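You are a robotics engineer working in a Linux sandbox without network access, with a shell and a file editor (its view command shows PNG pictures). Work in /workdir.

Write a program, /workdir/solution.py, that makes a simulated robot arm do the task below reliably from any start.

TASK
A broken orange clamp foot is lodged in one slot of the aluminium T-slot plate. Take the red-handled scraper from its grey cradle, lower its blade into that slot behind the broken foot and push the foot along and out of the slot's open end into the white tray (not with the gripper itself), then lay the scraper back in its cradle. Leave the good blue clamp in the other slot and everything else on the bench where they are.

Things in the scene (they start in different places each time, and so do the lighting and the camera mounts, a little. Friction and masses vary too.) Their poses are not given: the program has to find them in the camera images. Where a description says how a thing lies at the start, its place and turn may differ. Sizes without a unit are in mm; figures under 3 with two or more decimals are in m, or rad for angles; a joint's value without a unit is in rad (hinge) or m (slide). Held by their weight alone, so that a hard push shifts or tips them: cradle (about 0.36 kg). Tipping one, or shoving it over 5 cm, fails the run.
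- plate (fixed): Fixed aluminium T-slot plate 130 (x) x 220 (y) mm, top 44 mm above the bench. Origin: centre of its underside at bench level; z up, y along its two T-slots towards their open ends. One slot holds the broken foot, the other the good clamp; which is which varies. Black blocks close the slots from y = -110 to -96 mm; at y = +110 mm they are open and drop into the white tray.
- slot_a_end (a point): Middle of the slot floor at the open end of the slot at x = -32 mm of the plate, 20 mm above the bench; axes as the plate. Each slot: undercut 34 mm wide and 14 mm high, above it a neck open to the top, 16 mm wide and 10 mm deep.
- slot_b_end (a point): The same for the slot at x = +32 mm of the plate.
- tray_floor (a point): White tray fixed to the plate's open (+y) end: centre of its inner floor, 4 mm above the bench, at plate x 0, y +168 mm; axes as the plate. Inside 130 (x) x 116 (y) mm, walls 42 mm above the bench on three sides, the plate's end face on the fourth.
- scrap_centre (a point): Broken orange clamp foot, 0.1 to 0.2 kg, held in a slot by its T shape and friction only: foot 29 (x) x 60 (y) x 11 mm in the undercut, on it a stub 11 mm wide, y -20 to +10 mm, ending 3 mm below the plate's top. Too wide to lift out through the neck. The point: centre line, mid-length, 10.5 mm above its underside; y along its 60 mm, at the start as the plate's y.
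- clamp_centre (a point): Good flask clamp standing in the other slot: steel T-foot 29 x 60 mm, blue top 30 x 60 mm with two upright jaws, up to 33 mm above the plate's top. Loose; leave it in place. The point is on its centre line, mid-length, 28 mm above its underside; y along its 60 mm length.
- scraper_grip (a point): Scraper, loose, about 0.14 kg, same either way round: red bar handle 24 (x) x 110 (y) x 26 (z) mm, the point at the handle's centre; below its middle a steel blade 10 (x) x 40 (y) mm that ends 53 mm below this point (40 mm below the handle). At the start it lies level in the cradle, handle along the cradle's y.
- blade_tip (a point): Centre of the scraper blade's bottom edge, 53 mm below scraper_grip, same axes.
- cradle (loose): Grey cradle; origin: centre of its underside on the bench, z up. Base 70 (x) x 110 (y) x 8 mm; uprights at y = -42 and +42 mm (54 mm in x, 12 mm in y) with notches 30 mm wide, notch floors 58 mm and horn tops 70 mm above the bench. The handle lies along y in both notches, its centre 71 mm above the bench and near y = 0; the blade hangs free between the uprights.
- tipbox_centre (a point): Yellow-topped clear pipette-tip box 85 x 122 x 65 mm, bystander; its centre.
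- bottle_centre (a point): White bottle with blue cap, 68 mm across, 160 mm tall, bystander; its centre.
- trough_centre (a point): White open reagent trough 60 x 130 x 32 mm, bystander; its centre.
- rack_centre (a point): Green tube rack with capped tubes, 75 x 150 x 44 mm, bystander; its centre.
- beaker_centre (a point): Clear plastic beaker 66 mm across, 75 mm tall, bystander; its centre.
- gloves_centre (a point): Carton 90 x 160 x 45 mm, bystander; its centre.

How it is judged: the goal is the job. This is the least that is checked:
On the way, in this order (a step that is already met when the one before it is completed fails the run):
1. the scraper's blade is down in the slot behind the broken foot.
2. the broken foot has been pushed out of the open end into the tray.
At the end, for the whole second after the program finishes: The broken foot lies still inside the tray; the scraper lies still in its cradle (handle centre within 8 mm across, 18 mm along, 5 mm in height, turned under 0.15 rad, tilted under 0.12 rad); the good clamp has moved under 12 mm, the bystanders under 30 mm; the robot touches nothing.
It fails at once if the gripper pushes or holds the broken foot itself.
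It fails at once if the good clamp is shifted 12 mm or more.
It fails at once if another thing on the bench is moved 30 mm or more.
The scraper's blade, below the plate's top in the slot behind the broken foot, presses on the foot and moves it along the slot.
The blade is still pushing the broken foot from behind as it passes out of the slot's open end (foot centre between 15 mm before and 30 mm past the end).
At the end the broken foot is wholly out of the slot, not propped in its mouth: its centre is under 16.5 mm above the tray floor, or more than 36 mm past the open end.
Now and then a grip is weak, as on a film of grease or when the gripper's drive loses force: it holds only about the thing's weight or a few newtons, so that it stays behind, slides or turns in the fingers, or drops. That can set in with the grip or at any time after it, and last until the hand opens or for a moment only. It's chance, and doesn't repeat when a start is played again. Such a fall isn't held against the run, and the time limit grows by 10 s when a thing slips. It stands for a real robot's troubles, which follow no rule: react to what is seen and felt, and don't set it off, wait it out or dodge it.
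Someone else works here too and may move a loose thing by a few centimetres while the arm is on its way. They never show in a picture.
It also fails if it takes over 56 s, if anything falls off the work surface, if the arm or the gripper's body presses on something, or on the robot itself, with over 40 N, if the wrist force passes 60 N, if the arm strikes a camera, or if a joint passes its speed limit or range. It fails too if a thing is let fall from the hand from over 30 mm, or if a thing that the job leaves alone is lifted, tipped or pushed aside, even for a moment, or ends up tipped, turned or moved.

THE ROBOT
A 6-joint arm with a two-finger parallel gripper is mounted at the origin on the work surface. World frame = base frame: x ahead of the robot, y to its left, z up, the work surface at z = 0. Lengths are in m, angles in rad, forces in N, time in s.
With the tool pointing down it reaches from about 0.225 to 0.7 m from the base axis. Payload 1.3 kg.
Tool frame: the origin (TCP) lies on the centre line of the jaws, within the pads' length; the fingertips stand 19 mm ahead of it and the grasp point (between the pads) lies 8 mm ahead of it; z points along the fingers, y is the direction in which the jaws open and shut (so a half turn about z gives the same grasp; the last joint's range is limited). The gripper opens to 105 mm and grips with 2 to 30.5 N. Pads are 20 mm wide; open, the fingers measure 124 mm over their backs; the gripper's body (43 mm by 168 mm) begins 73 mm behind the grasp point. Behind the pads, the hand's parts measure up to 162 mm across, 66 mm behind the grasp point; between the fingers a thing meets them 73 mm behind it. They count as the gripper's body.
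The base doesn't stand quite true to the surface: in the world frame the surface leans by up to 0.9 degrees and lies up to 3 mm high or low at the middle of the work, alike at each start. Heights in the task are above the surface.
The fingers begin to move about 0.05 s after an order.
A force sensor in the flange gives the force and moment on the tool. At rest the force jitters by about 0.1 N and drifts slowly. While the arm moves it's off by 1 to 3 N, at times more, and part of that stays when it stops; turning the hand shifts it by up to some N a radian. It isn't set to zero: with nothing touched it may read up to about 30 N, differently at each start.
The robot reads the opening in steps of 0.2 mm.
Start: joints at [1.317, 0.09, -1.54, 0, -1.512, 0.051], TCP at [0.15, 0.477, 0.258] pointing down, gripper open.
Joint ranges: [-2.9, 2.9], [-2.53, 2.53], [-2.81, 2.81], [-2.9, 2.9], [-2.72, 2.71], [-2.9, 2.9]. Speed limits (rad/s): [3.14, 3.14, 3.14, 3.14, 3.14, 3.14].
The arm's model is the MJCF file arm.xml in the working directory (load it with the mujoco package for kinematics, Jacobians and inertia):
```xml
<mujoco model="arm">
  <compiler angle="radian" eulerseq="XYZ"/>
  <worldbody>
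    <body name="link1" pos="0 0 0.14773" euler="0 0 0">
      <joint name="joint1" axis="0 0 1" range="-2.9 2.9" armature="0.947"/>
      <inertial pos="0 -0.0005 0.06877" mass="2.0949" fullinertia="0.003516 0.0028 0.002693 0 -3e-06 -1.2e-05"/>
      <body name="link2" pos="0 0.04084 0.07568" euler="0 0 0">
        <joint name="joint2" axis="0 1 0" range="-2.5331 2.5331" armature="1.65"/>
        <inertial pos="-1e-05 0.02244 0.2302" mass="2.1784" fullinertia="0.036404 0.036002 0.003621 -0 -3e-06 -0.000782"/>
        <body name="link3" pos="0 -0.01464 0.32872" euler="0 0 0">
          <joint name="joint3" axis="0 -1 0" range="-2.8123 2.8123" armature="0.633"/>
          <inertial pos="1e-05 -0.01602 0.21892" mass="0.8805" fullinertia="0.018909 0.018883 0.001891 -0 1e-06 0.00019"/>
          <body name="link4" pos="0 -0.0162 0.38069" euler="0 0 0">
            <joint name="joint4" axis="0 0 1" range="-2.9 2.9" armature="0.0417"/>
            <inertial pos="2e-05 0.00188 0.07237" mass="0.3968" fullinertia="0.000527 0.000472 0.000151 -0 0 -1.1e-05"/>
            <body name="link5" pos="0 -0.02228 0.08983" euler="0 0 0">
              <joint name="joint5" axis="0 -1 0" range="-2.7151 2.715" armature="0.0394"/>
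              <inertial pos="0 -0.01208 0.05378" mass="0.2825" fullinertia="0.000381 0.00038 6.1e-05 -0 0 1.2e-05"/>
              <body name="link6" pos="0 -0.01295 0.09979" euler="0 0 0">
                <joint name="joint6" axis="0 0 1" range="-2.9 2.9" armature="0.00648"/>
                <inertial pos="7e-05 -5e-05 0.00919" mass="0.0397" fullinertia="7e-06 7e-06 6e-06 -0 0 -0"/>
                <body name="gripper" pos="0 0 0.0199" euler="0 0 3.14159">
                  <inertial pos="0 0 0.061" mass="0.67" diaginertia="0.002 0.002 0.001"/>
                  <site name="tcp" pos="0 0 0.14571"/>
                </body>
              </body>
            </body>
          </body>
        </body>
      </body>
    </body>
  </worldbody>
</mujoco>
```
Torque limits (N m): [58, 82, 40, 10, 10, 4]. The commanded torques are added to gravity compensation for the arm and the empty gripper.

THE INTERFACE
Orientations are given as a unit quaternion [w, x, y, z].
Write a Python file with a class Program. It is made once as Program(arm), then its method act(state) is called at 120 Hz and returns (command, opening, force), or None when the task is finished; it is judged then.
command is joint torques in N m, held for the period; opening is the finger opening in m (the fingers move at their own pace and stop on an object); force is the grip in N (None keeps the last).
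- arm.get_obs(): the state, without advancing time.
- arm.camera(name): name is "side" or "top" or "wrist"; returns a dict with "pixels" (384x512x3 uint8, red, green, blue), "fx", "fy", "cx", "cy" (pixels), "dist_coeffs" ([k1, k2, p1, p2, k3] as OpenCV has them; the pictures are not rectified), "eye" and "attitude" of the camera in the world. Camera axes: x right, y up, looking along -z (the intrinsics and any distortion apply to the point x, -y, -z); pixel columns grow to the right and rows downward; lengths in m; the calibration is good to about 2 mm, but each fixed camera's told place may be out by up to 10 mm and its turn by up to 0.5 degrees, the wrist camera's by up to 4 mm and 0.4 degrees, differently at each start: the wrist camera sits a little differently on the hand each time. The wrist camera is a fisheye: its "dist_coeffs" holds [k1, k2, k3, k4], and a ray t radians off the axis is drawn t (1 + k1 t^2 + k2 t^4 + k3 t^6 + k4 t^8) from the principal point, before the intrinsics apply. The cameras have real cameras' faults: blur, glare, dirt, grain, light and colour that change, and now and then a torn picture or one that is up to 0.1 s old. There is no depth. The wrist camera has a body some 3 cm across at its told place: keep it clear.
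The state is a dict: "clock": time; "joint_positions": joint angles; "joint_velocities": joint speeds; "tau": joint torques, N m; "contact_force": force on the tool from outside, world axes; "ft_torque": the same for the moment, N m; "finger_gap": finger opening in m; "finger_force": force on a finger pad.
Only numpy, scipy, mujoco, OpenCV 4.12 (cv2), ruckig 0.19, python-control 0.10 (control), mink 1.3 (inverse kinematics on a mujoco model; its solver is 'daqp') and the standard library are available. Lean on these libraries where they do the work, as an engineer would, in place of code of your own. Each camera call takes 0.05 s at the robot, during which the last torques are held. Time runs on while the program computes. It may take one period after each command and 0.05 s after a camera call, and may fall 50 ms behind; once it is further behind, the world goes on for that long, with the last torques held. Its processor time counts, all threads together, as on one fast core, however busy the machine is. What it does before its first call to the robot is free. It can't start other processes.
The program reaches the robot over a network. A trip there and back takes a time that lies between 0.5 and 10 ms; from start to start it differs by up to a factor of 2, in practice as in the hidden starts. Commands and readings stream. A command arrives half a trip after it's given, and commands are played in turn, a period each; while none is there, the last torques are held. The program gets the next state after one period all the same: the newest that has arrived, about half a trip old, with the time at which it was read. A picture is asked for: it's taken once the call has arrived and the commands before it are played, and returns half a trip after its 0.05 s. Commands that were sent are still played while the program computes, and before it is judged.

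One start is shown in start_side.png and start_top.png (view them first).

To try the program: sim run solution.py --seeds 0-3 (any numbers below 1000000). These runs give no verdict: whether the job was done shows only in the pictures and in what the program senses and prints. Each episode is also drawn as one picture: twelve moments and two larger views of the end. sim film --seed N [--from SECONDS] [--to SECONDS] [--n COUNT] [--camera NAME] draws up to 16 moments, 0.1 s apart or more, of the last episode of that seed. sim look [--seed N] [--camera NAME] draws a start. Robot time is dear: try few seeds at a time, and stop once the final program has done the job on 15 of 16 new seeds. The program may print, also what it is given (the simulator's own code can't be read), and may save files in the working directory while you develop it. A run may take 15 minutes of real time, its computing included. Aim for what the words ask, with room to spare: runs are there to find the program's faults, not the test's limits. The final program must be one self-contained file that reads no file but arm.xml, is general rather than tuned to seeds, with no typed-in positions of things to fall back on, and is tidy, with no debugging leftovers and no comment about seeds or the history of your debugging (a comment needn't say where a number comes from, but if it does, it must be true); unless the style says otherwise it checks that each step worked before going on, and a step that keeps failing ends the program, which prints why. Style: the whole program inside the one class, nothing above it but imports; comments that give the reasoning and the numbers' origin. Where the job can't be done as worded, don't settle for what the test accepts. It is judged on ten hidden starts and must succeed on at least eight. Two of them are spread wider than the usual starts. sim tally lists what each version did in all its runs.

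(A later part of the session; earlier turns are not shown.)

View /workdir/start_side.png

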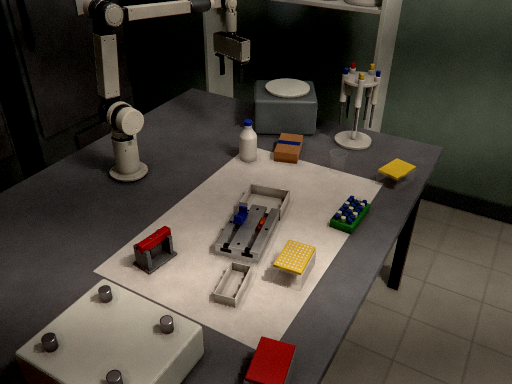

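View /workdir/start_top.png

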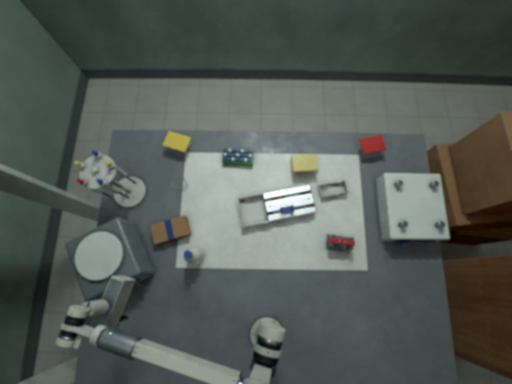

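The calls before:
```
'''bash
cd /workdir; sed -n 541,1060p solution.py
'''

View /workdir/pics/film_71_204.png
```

```text
        """Fits the plate and the wrist camera's mount together. Returns both and, for each
        sighting, whether it agrees. The spreads are about half the task's stated limits."""
        spread = np.array([.05, .05, .002, .2, .007, .007] + [.0023] * 3 + [.004] * 3)

        def poses(values):
            return plate @ self.pose(*(values * spread)[:6]), self.pose(*(values * spread)[6:])

        def residuals(values):
            pose, mount = poses(values)
            misses = [self.project(view, self.apply(pose, screw), mount) - pixel
                      for view, screw, pixel in sightings]
            return np.r_[np.arcsinh(np.ravel(misses) / .15), values]  # a head is found to about 0.15 pixels
        fit = least_squares(residuals, np.zeros(12), max_nfev=40)
        return *poses(fit.x), np.abs(fit.fun[:-12]).reshape(-1, 2).max(1) < 2.3

    def find_foot(self, views, slot_x):
        """How orange the best 60 mm of a slot is, and that stretch's centre along the plate."""
        foot = [("warm", 34, [(0, 0, 10, 60, 1), (0, -37, 10, 10, -.2), (0, 37, 10, 10, -.2)])]
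        score, pose = self.search(views, foot, self.plate @ self.pose(x=slot_x, y=.02), (.002, .1), [0], .001)
        return score, self.relative(self.plate, pose)[1]

    def find_handle(self, views, frame, half_size, height, cell):
        bar = [("red", height * 1e3, [(0, 0, 24, 110, 1.5), (0, 0, 70, 156, -1.5)])]
        score, pose = self.search(views, bar, frame, half_size, np.arange(0, np.pi, .1), cell, self.REACH)
        return score, pose @ self.pose(z=height)

    def bench_frame(self, pose):
        """The frame on the bench under a pose, with its yaw. The plate's fit gives the lean."""
        x, y, _, yaw = self.coordinates(np.linalg.solve(self.plate, pose))[:4]
        return self.plate @ self.pose(x, y, 0, yaw)

    def find_cradle(self, view):
        """The cradle near its last known place, and the share of its outline that was seen."""
        spread = [.02, .02, 0, .2, 0, 0]
        ends = (-42, 42)
        dark = [("shade", 8, [(0, 0, 70, 110, 3), (0, 0, 86, 126, -3)]),
                ("shade", 70, [(0, y, w, l, k) for y in ends for w, l, k in ((54, 12, .5), (66, 24, -.5))])]
        # Off the mat it is no darker than the bench, and only its edges tell.
        lines = [("edge", 8, [(x, 0, 5, 90, 1) for x in (-34, 34)] + [(0, 0, 50, 50, -1)]),
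                 ("edge", 64, [(0, 1.1 * y, 54, 6, .5) for y in ends])]
        starts = [self.search([view], layers, self.cradle, (.06, .06), np.arange(-.4, .41, .1), .003)[1]
                  for layers in (dark, lines)]
        fits = [self.fit_outline([view], "shade", self.CRADLE, start, spread)
                for start in (self.cradle, *starts)]
        # Another place must be clearly better than the last known one.
        cradle, support = fits[np.argmax([support for _, support in fits] + np.array([.05, 0, 0]))]
        # A shadow can pass for an upright's outer edge, so try its 12 mm thickness either way.
        fits = [self.fit_outline([view], "shade", self.CRADLE, cradle @ self.pose(y=y), spread)
                for y in (-.012, .012)]
        return max([(cradle, support), *fits], key=lambda fit: fit[1])

    # -------------------------------------------------------- finding the plate

    def camera_over(self, spot, height):
        """The hand pose, with the spot's yaw, that puts the wrist camera straight over it."""
        x, y, _, yaw = self.coordinates(spot)[:4]
        return self.pose(x, y, height, yaw) @ self.pose(*-self.lens[:2])

    def work_area(self):
        """Centre and half size of the bench that the arm can reach ahead of it."""
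        return self.pose(x=.46), (.26, .56)

    def survey(self):
        """Finds plate and scraper roughly, with all three cameras so that glare in one is no loss."""
        views = []
        for name in ("top", "side"):
            views.append((yield from self.look(name)))
        # From the middle of the arm's reach, well above the 160 mm bottle, the fisheye sees it all.
        yield from self.move(self.pose(.42, 0, .23))
        views.append((yield from self.look()))
        self.lens = np.linalg.solve(views[-1].hand, views[-1].told)[:3, 3]
        area = self.work_area()
        plate = self.find_plate(views, *area, np.arange(0, np.pi, .07), .005)
        self.plate = self.towards_tray(views, plate)
        self.scraper = self.find_handle(views, *area, self.REST_HEIGHT + .007, .005)[1]
        return views

    def measure_plate(self, overview):
        """Measures the plate from both ends. The wrist camera may sit 4 mm off, more than the
        blade's 3 mm of play; views half a turn apart reveal that offset."""
        views, sightings = [], []
        # Glare or dirt may hide screws, so further viewpoints are in reserve. At 0.115 m the
        # fingertips clear the clamp's jaws by 19 mm.
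        for y, yaw in ((-.02, -.5), (.02, .5), (-.04, .5), (0, 0), (-.07, -.5), (.04, -.5)):
            spot = self.plate @ self.pose(y=y, yaw=yaw * np.pi)
            yield from self.move(self.camera_over(spot, .115))
            view = yield from self.look()
            seen = self.find_plate([view], self.plate, (.03, .05), np.arange(-.12, .13, .03), .002)
            found = self.find_screws(view, seen)
            if len(found) < 2:
                continue
            views.append(view)
            sightings += found
            self.plate = seen
            if len(views) < 2:
                continue
            plate, mount, good = self.fit_plate(sightings, seen)
            sides = np.array([view.hand[:3, 0] @ plate[:3, 1] for view, _, _ in sightings])[good]
            if len(sides) >= 6 and min(np.sum(sides > .5), np.sum(sides < -.5)) >= 2:
                break
        else:
            raise self.Failed("the plate's screws were not seen well enough to place its slots")
        self.mount = mount
        self.plate = self.towards_tray(overview + views, plate)
        (score, self.foot_y), self.slot_x = max(
            (self.find_foot(views, x), x) for x in (-self.SLOT_X, self.SLOT_X))
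        if score < .15:
            raise self.Failed("no orange foot shows in either slot")
        self.say(f"the foot is at x {self.slot_x * 1e3:+.0f}, y {self.foot_y * 1e3:+.0f} mm on the plate")

    # ------------------------------------------------------- finding the scraper

    def look_over(self, thing, aside=0.):
        """Puts the wrist camera over the scraper or the cradle, the hand in line with it."""
        spot = self.bench_frame(thing) @ self.pose(x=aside)
        yield from self.move(self.handier([self.camera_over(spot @ self.pose(yaw=yaw), .15)
                                           for yaw in (-np.pi / 2, np.pi / 2)]))
        return (yield from self.look())

    def see_scraper(self, view):
        """Updates the loose scraper's place and heading; its height and tilt are kept."""
        frame = self.bench_frame(self.scraper)
        rest = np.linalg.solve(frame, self.scraper)
        guess = self.bench_frame(self.find_handle([view], frame, (.09, .09), rest[2, 3] + .01, .003)[1])
        # With one end hidden by the hand the search slides along, so the last pose competes.
        fits = [self.fit_outline([view], "paint", self.HANDLE, start, [.01, .01, 0, .1, 0, 0], rest)[0]
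                for start in (frame, frame @ self.pose(*self.relative(frame, guess)))]
        overlaps = [self.red_overlap(view, fit) for fit in fits]
        if max(overlaps) < .6:  # a true fit reaches 0.7 or more
            self.scraper = None
            raise self.Retry("the scraper is not where it was")
        self.scraper = fits[np.argmax(overlaps)]

    def find_fallen(self):
        """Finds the scraper wherever it fell. Returns its pose and whether its top is up."""
        yield from self.move(self.pose(*self.hand()[:2, 3], .19, self.coordinates(self.hand())[3]))
        views = []
        for name in ("wrist", "top", "side"):
            views.append((yield from self.look(name)))
        guess = self.find_handle(views, *self.work_area(), .045, .005)[1]
        # Its height is unknown now, so it takes two views, 90 mm apart.
        views = []
        for aside in (-.045, .045):
            views.append((yield from self.look_over(guess, aside)))
        return self.see_fallen(views, self.bench_frame(guess))

    def see_fallen(self, views, frame):
        """The pose of a scraper that fell near a frame on the bench, and whether its top is up."""
        guess = max((self.find_handle(views, frame, (.08, .08), height, .003)
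                     for height in np.arange(.015, .11, .015)), key=lambda found: found[0])[1]
        # It may be level, or nose down on one end and a corner of the blade: 0.85 rad, with
        # its centre 50 mm up. The search then catches the nearer, higher half of the handle.
        heights = {.05, max(.05, round(guess[2, 3], 2) - .02)}
        starts = [guess @ self.pose(z=-.006)] + [
            self.bench_frame(guess) @ self.pose(y=y, z=z, roll=roll)
            for roll, y, z in itertools.product((-.85, .85), (-.015, 0, .015), heights)]
        fits = []
        for start in starts:
            pose = self.fit_outline(views, "paint", self.HANDLE, start, [.01, .01, .015, .1, .2, 0])[0]
            fits.append((np.mean([self.red_overlap(view, pose) for view in views]), pose))
            if fits[-1][0] > .85:
                break
        overlap, pose = max(fits, key=lambda fit: fit[0])
        # The handle is all but square. Rivets show its top; otherwise the blade sticks out
        # on the side where its outline shows.
        rivets = sum(len(self.find_rivets(view, pose)) for view in views)
        outline = [("edge", -3, [(36, -20, 30, 6, 1), (36, 20, 30, 6, 1), (52, 0, 8, 36, 1)])]
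        ways = [pose, pose @ self.pose(yaw=np.pi)]
        scores = [self.search(views, outline, way, (.004, .002), [0], .002)[0] for way in ways]
        if overlap < .6:
            raise self.Retry("the fallen scraper was not recognised")
        if rivets >= 3 or abs(pose[2, 1]) > np.sin(.7):
            return self.pose(*self.coordinates(pose)[:5]), True
        if abs(pose[2, 1]) > np.sin(.3):
            raise self.Failed("the scraper fell on its side against something, where it cannot be taken")
        return ways[np.argmax(scores)] @ self.pose(pitch=-np.pi / 2), False

    def clearance(self, hand):
        """How far the hand's body and camera stay from the plate, with all on it, and the cradle."""
        parts = [*itertools.product((-.022, .022), np.linspace(-.084, .084, 7), (.06, .1)), self.lens]
        gaps = []
        clamp = self.plate @ self.pose(x=-self.slot_x)  # anywhere along the other slot
        for frame, low, high in ((self.plate, (-.07, -.11, -1), (.07, .23, self.PLATE_TOP)),
                                 (clamp, (-.015, -.096, -1), (.015, .11, .077)),
                                 (self.cradle, (-.035, -.055, -1), (.035, .055, .07))):
            points = self.apply(np.linalg.solve(frame, hand), np.array(parts))
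            gap = np.linalg.norm(points - np.clip(points, low, high), axis=1)
            gaps += [gap[:-1].min(), gap[-1] - .02]  # the camera's body is 3 cm across
        return min(gaps)

    def stand_up(self, lying):
        """Takes the scraper, lying on its side, by its blade and stands it in the cradle.

        The hand leans 40 degrees over the handle to take it, and so 50 degrees the other way
        once the scraper is upright. Either way its body stays clear of the bench.
        """
        self.see_cradle((yield from self.look_over(self.cradle)))
        # The fingertips, 19 mm ahead of the TCP, grip 8 mm from the blade's tip.
        grip = self.pose(z=-.045, pitch=np.pi / 2 - .7) @ self.pose(z=.019)
        options = []
        for turn, way in itertools.product((0, np.pi), repeat=2):
            hold = grip @ self.pose(yaw=turn)
            take, lay = lying @ hold, self.cradle @ self.pose(z=self.REST_HEIGHT, yaw=way) @ hold
            above = [self.pose(z=.15 - hand[2, 3]) @ hand for hand in (take, lay)]
            knots = [self.q_ref]
            for hand in (above[0], take, above[0], above[1], lay):
                knots = knots and self.plan(knots[-1], hand)
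            room = min(self.clearance(take), self.clearance(lay), .015)
            if knots and room > .004:
                # With room enough, prefer leaning towards the base, where the bench is bare,
                # and the camera on the upper side.
                merit = room + .001 * (lay[2, 0] - lay[:2, 2] @ lay[:2, 3])
                options.append((merit, take, lay, above))
        if not options:
            raise self.Failed("the fallen scraper lies where the hand cannot take it")
        _, take, lay, above = max(options, key=lambda option: option[0])

        self.opening = .06
        yield from self.move(above[0])
        yield from self.move(self.pose(z=.03) @ take, speed=.12, accel=.6, limit=2 * self.TOUCH)
        yield from self.feel_down(.044)
        yield from self.rise(.0015)
        yield from self.set_fingers(0.)
        if not .036 < self.state["finger_gap"] < .044:
            raise self.Retry("the fingers missed the fallen scraper's blade")
        yield from self.move(above[0], speed=.25, accel=.8)
        yield from self.move(above[1], accel=1.)
        if self.state["finger_gap"] < .036:
            raise self.Retry("the scraper fell again")
        yield from self.move(self.pose(z=.025) @ lay, speed=.12, accel=.6, limit=2 * self.TOUCH)
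        yield from self.feel_down(.033)
        if (self.hand() - lay)[2, 3] > .028:  # from lower down it drops into the notches unharmed
            raise self.Failed("something is in the way of standing the scraper in its cradle")
        yield from self.set_fingers(.047)  # no wider: the uprights are 72 mm apart
        yield from self.move(self.hand(self.q_ref) @ self.pose(z=.06), speed=.15, accel=.8)
        yield from self.rise(.15 - self.hand()[2, 3])
        self.scraper = self.cradle @ self.pose(z=self.REST_HEIGHT)

    def locate_scraper(self):
        """Ends with the scraper top up and measured, and the cradle too if it is there."""
        if self.scraper is None:
            pose, top_up = yield from self.find_fallen()
            if top_up:
                self.scraper = pose
            else:
                yield from self.stand_up(pose)
        view = yield from self.look_over(self.scraper)
        self.see_scraper(view)
        self.follow_cradle()
        if np.linalg.norm(self.relative(self.cradle, self.scraper)[:2]) < .06:
            self.see_cradle(view)

    def follow_cradle(self):
        """Until the scraper is first taken, the cradle is wherever the scraper is."""
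        if self.gripped is None and (self.cradle is None or not self.seated()):
            self.cradle = self.bench_frame(self.scraper)

    def see_cradle(self, view):
        """Updates the cradle's pose, if enough of its outline shows."""
        cradle, support = self.find_cradle(view)
        shift = self.relative(self.cradle, cradle)
        if abs(shift[0]) < .004 and abs(shift[1]) < .016 and abs(shift[3]) < .05:
            shift /= 2  # not moved, and shadows bias every fit: the earlier one counts as much
        if support > .4:
            self.cradle = self.cradle @ self.pose(*shift)

    def seated(self):
        """Whether the handle lies in both notches, which leave it 3 mm and 0.07 rad of play."""
        across, along, height, turn = abs(self.relative(self.cradle, self.scraper)[:4])
        return across < .005 and along < .015 and turn < .09 and abs(height - self.REST_HEIGHT) < .005

    # ------------------------------------------------------ handling the scraper

    def find_in_hand(self, view):
        """The scraper's pose in the hand and how well it fits. The flat pads leave it three
        freedoms: to slide along, to slide down and to turn about the line between them."""
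        best, pose = -1, None
        for slide, turn in itertools.product((0, -.02, .02), (0, -.35, .35)):
            start = view.hand @ self.held @ self.pose(y=slide, roll=turn)
            fit = self.fit_outline([view], "paint", self.HANDLE, start, [0, .006, .004, 0, .1, 0])[0]
            overlap = self.red_overlap(view, fit)
            if overlap > best + .1:
                best, pose = overlap, fit
                if best > .8 or best > .55 and len(self.find_rivets(view, fit)) == 2:
                    break
        return np.linalg.solve(view.hand, pose), best

    def see_grip(self, view):
        """Notes whether the scraper has slipped since the fingers closed, and where it now sits."""
        if abs(self.state["finger_gap"] - self.HANDLE_WIDTH) > .0015:
            self.scraper = self.held = None
            raise self.Retry("the fingers do not hold the handle by its sides")
        seen, overlap = self.find_in_hand(view)
        first = self.gripped is None
        if first:
            self.gripped = SimpleNamespace(pose=seen, overlap=overlap)
        # With the light, the fit of a firmly held handle wanders by up to 5 mm and 0.13 rad.
        # So the pose it was taken in is kept unless the fit departs from it by more.
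        change = self.relative(self.held if first else self.gripped.pose, seen)
        moved = np.linalg.norm(change[:3]) > (.009 if first else .006) or abs(change[4]) > .17
        if overlap > .5 and (moved or self.slipped):
            self.held = seen
        if (moved and not first or overlap < .6 * self.gripped.overlap
                or self.state["finger_force"] < self.GRIP / 3):
            self.slipped = True
        self.hide_scraper(view)

    def grasp(self):
        """The hand pose and the opening to take the upright scraper with."""
        scraper, opening = self.scraper, self.OPEN
        x, y, z, yaw, tilt, _ = self.relative(self.plate, scraper)
        lean = abs(abs(x) - self.SLOT_X)
        if lean < .024 and abs(y) < self.SLOT_END and z < .085 and max(abs(yaw), abs(tilt)) < .25:
            # In a slot it may lean, its handle up to 15 mm aside. Jaws that close on the
            # slot's centre line set it upright; 70 mm is as wide as the clamp allows.
            scraper = self.plate @ self.pose(np.sign(x) * self.SLOT_X, y, self.SLOT_FLOOR + self.BLADE_DEPTH)
            opening = np.clip(2 * (lean + .022), self.OPEN, .07)
        hands = [scraper @ self.pose(z=self.GRIP_DEPTH, yaw=yaw) for yaw in (-np.pi / 2, np.pi / 2)]
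        if abs(tilt) > .25:  # nose down, one of the two ways puts the camera low
            hands = [max(hands, key=lambda hand: (abs(self.wrist_angle(hand)) < 2.55, hand[2, 0]))]
        return self.handier(hands), opening

    def pick_up(self):
        """Grips the handle. Someone may move it meanwhile, so it is looked at again from
        just above, and once more from between the fingers."""
        for _ in range(3):
            grasp, self.opening = self.grasp()
            yield from self.move(self.pose(z=.045) @ grasp)
            self.see_scraper((yield from self.look()))
            grasp, self.opening = self.grasp()
            if np.linalg.norm((grasp - self.hand())[:2, 3]) > .008:
                continue
            blocked = yield from self.move(grasp, speed=.1, accel=.6, limit=2 * self.TOUCH)
            before = self.scraper
            self.see_scraper((yield from self.look()))
            across, along, _, turn = abs(self.relative(before, self.scraper)[:4])
            if not blocked and across < .005 and along < .007 and turn < .08:
                break
            yield from self.rise(.045)
        else:
            raise self.Retry("the hand could not be lined up with the handle")
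        self.follow_cradle()
        yield from self.set_fingers(0.)
        self.held = self.pose(z=-self.GRIP_DEPTH, yaw=-np.pi / 2)
        self.gripped, self.slipped = None, False
        self.see_grip((yield from self.look()))

    def let_go(self):
        """Opens the fingers and takes them straight up, clear of the handle."""
        if self.held is not None:
            # In the cradle or in a slot, the handle ends up level and at much the same height.
            self.scraper = self.bench_frame(self.hand() @ self.held) @ self.pose(z=self.REST_HEIGHT)
            self.held = None
        yield from self.set_fingers(self.OPEN)
        if self.hand()[2, 3] < .13:
            yield from self.rise(.135 - self.hand()[2, 3], speed=.3)

    def lift_out(self):
        """Lifts the scraper straight up, and sets it back if it slips."""
        self.pushing = False
        lift = self.CARRY - self.relative(self.plate, self.hand() @ self.held)[2]
        yield from self.rise(lift, speed=.2, accel=.8)
        if self.state["finger_gap"] < .02:
            self.held = None
            raise self.Retry("the scraper stayed behind")
        self.see_grip((yield from self.look()))
        if self.slipped:
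            yield from self.feel_down(lift + .003)
            raise self.Retry("the scraper slipped as it was lifted")

    # ------------------------------------------------------------------- the job

    def in_slot(self, y, tip, aside=0.):
        """The scraper's pose with its blade's tip at a place along the slot and a height."""
        return self.plate @ self.pose(self.slot_x + aside, y, tip + self.BLADE_DEPTH)

    def blade(self):
        """The blade's tip in the plate's frame."""
        return self.relative(self.plate, self.hand() @ self.held @ self.pose(z=-self.BLADE_DEPTH))[:3]

    def ready_to_push(self):
        """Whether the blade is down in the foot's slot, behind it, with the camera leading."""
        x, y, z = self.blade()
        return (abs(x - self.slot_x) < .01 and (self.pushing or self.SLOT_START < y < self.foot_y)
                and z < self.SLOT_FLOOR + .008 and (self.hand() @ self.held)[:3, 1] @ self.plate[:3, 1] > .98)

    def behind_foot(self):
        """Where the blade goes in: 12 mm behind the foot, or midway if room is short."""
        rear = self.foot_y - self.FOOT_HALF
        return max(rear - self.BLADE_HALF - .012, (rear + self.SLOT_START) / 2)

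    def insert(self):
        """Brings the blade down to the slot's floor behind the foot."""
        # From 20 mm further back, the handle does not hide the foot.
        yield from self.carry(self.in_slot(self.behind_foot() - .02, self.CARRY - self.BLADE_DEPTH), accel=1.)
        view = yield from self.look()
        self.see_grip(view)
        score, y = self.find_foot([view], self.slot_x)
        if score > .15 and abs(y - self.foot_y) > .006:
            self.foot_y = y
        # Should the blade land on the foot, try further back; should it land on the plate's
        # top, to either side in steps of half its play.
        first = self.behind_foot()
        further = max(first - .03, self.SLOT_START + self.BLADE_HALF + .005)
        for y, aside in ((first, 0), (further, 0), *((first, aside) for aside in (.003, -.003, .006, -.006))):
            yield from self.carry(self.in_slot(y, self.PLATE_TOP + .01, aside), speed=.2, accel=.8)
            touched = yield from self.feel_down(.042)
            if not touched or self.slipped and self.blade()[2] < self.PLATE_TOP - .01:
                raise self.Retry("the scraper slipped on its way into the slot")
            if self.ready_to_push():
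                return
            yield from self.rise(self.PLATE_TOP + .01 - self.blade()[2])
        raise self.Failed("the blade does not go into the slot")

    def push(self):
        """Pushes the foot into the tray, then draws the blade back along the slot."""
        # 3 mm above the floor the blade meets 8 mm of the foot's rear face, and in the tray
        # it still reaches the stub.
        self.pushing = True
        x, start, floor = self.blade()
        aside, tip = x - self.slot_x, floor + .003
        yield from self.carry(self.in_slot(start, tip, aside))
        # The grip is checked once the foot has started, and again before the foot's centre
        # nears the end. From there one even stroke takes the blade's front 28 mm past the end.
        lead = self.FOOT_HALF + self.BLADE_HALF
        end = self.SLOT_END
        for goal in (min(self.foot_y + .015, end), end - .025, end + self.FOOT_HALF + .028):
            if goal - lead < self.blade()[1] + .005:
                continue
            jammed = yield from self.carry(self.in_slot(goal - lead, tip, aside),
                                           speed=.05, accel=.3, limit=30.)  # half the wrist's limit
            self.see_grip((yield from self.look()))
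            if jammed or self.slipped:
                break
        # Drawn back, the blade has the slot's floor under it and the tray is in view.
        back = self.pose(*self.plate[:3, 1] * min(-.005, .04 - self.blade()[1]))
        yield from self.move(back @ self.hand(self.q_ref), speed=.15, accel=.8, limit=20.)
        view = yield from self.look()
        self.see_grip(view)
        self.see_foot(view)
        if self.slipped or not self.foot_out:
            yield from self.feel_down(.008)
            raise self.Retry("the scraper slipped in the slot" if self.slipped else "the foot is not out")

    def see_foot(self, view):
        """The foot is out if it shows in the tray with its rear 6 mm or more from the plate."""
        foot = [("warm", 18, [(0, 0, 29, 60, 1.5), (0, 0, 59, 90, -1.5)])]
        score, pose = self.search([view], foot, self.plate @ self.pose(y=.16), (.06, .06),
                                  np.arange(-1.5, 1.6, .15), .002)
        y = self.relative(self.plate, pose)[1]
        self.foot_out = score > .25 and y > self.SLOT_END + self.FOOT_HALF + .006
        if self.foot_out:
            self.say(f"the foot is in the tray, centre {(y - self.SLOT_END) * 1e3:.0f} mm past the end")
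            return
        score, y = self.find_foot([view], self.slot_x)
        if score > .15:
            self.foot_y = max(self.foot_y, y)

    def put_back(self):
        """Lays the scraper in the cradle, which may have been moved since it was last seen."""
        # The hand stops short of the cradle to look at it: on the plate's side, where there
        # is nothing as tall as the blade is high, unless joint 6 cannot turn that way.
        ways = [self.cradle, self.cradle @ self.pose(yaw=np.pi)]
        self.cradle = min(ways, key=lambda way: (abs(self.wrist_angle(way @ np.linalg.inv(self.held))) > 2.5,
                                                 way[:3, 1] @ (self.plate - way)[:3, 3]))
        for last_try in (False, True):
            # This puts the camera over the cradle's centre line with nothing in between.
            yield from self.carry(self.cradle @ self.pose(self.lens[1], -.095, self.CARRY), accel=1.)
            view = yield from self.look()
            self.see_grip(view)
            self.see_cradle(view)
            # On a horn the handle stops 12 mm high: then try to either side, by the notch's play.
            height = self.CARRY
            for aside in (0, .003, -.003):
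                yield from self.carry(self.cradle @ self.pose(x=aside, z=height), accel=1.)
                touched = yield from self.feel_down(height - self.REST_HEIGHT + .008)
                height = self.relative(self.cradle, self.hand() @ self.held)[2]
                if touched and height < self.REST_HEIGHT + .007:
                    self.cradle = self.cradle @ self.pose(x=aside)
                    return
                if not touched or height > self.REST_HEIGHT + .02:
                    break
                height += .004
                yield from self.rise(.004)
            else:
                if last_try or self.slipped:  # askew in the fingers, it will settle when let go
                    yield from self.carry(self.cradle @ self.pose(z=height))
                    return
            self.scraper, self.slipped = self.cradle @ self.pose(z=self.REST_HEIGHT), False
            yield from self.lift_out()
        raise self.Failed("the handle does not go into the cradle's notches")

    def job(self):
        overview = yield from self.survey()
        yield from self.measure_plate(overview)
        self.scraper = self.bench_frame(self.scraper) @ self.pose(z=self.REST_HEIGHT)
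        # Each round starts from what is seen, so it serves as the last one's check as well.
        for _ in range(7):
            try:
                yield from self.locate_scraper()
                if self.foot_out and self.seated():
                    across, along = self.relative(self.cradle, self.scraper)[:2] * 1e3
                    self.say(f"the scraper is in its cradle, {across:+.1f} mm across, {along:+.1f} mm along")
                    return
                yield from self.pick_up()
                if not self.foot_out:
                    if not self.ready_to_push():
                        yield from self.lift_out()
                        yield from self.insert()
                    yield from self.push()
                yield from self.lift_out()
                yield from self.put_back()
            except self.Retry as why:
                self.say(f"trying again: {why}")
            yield from self.let_go()
        raise self.Failed("too many tries went wrong")
```

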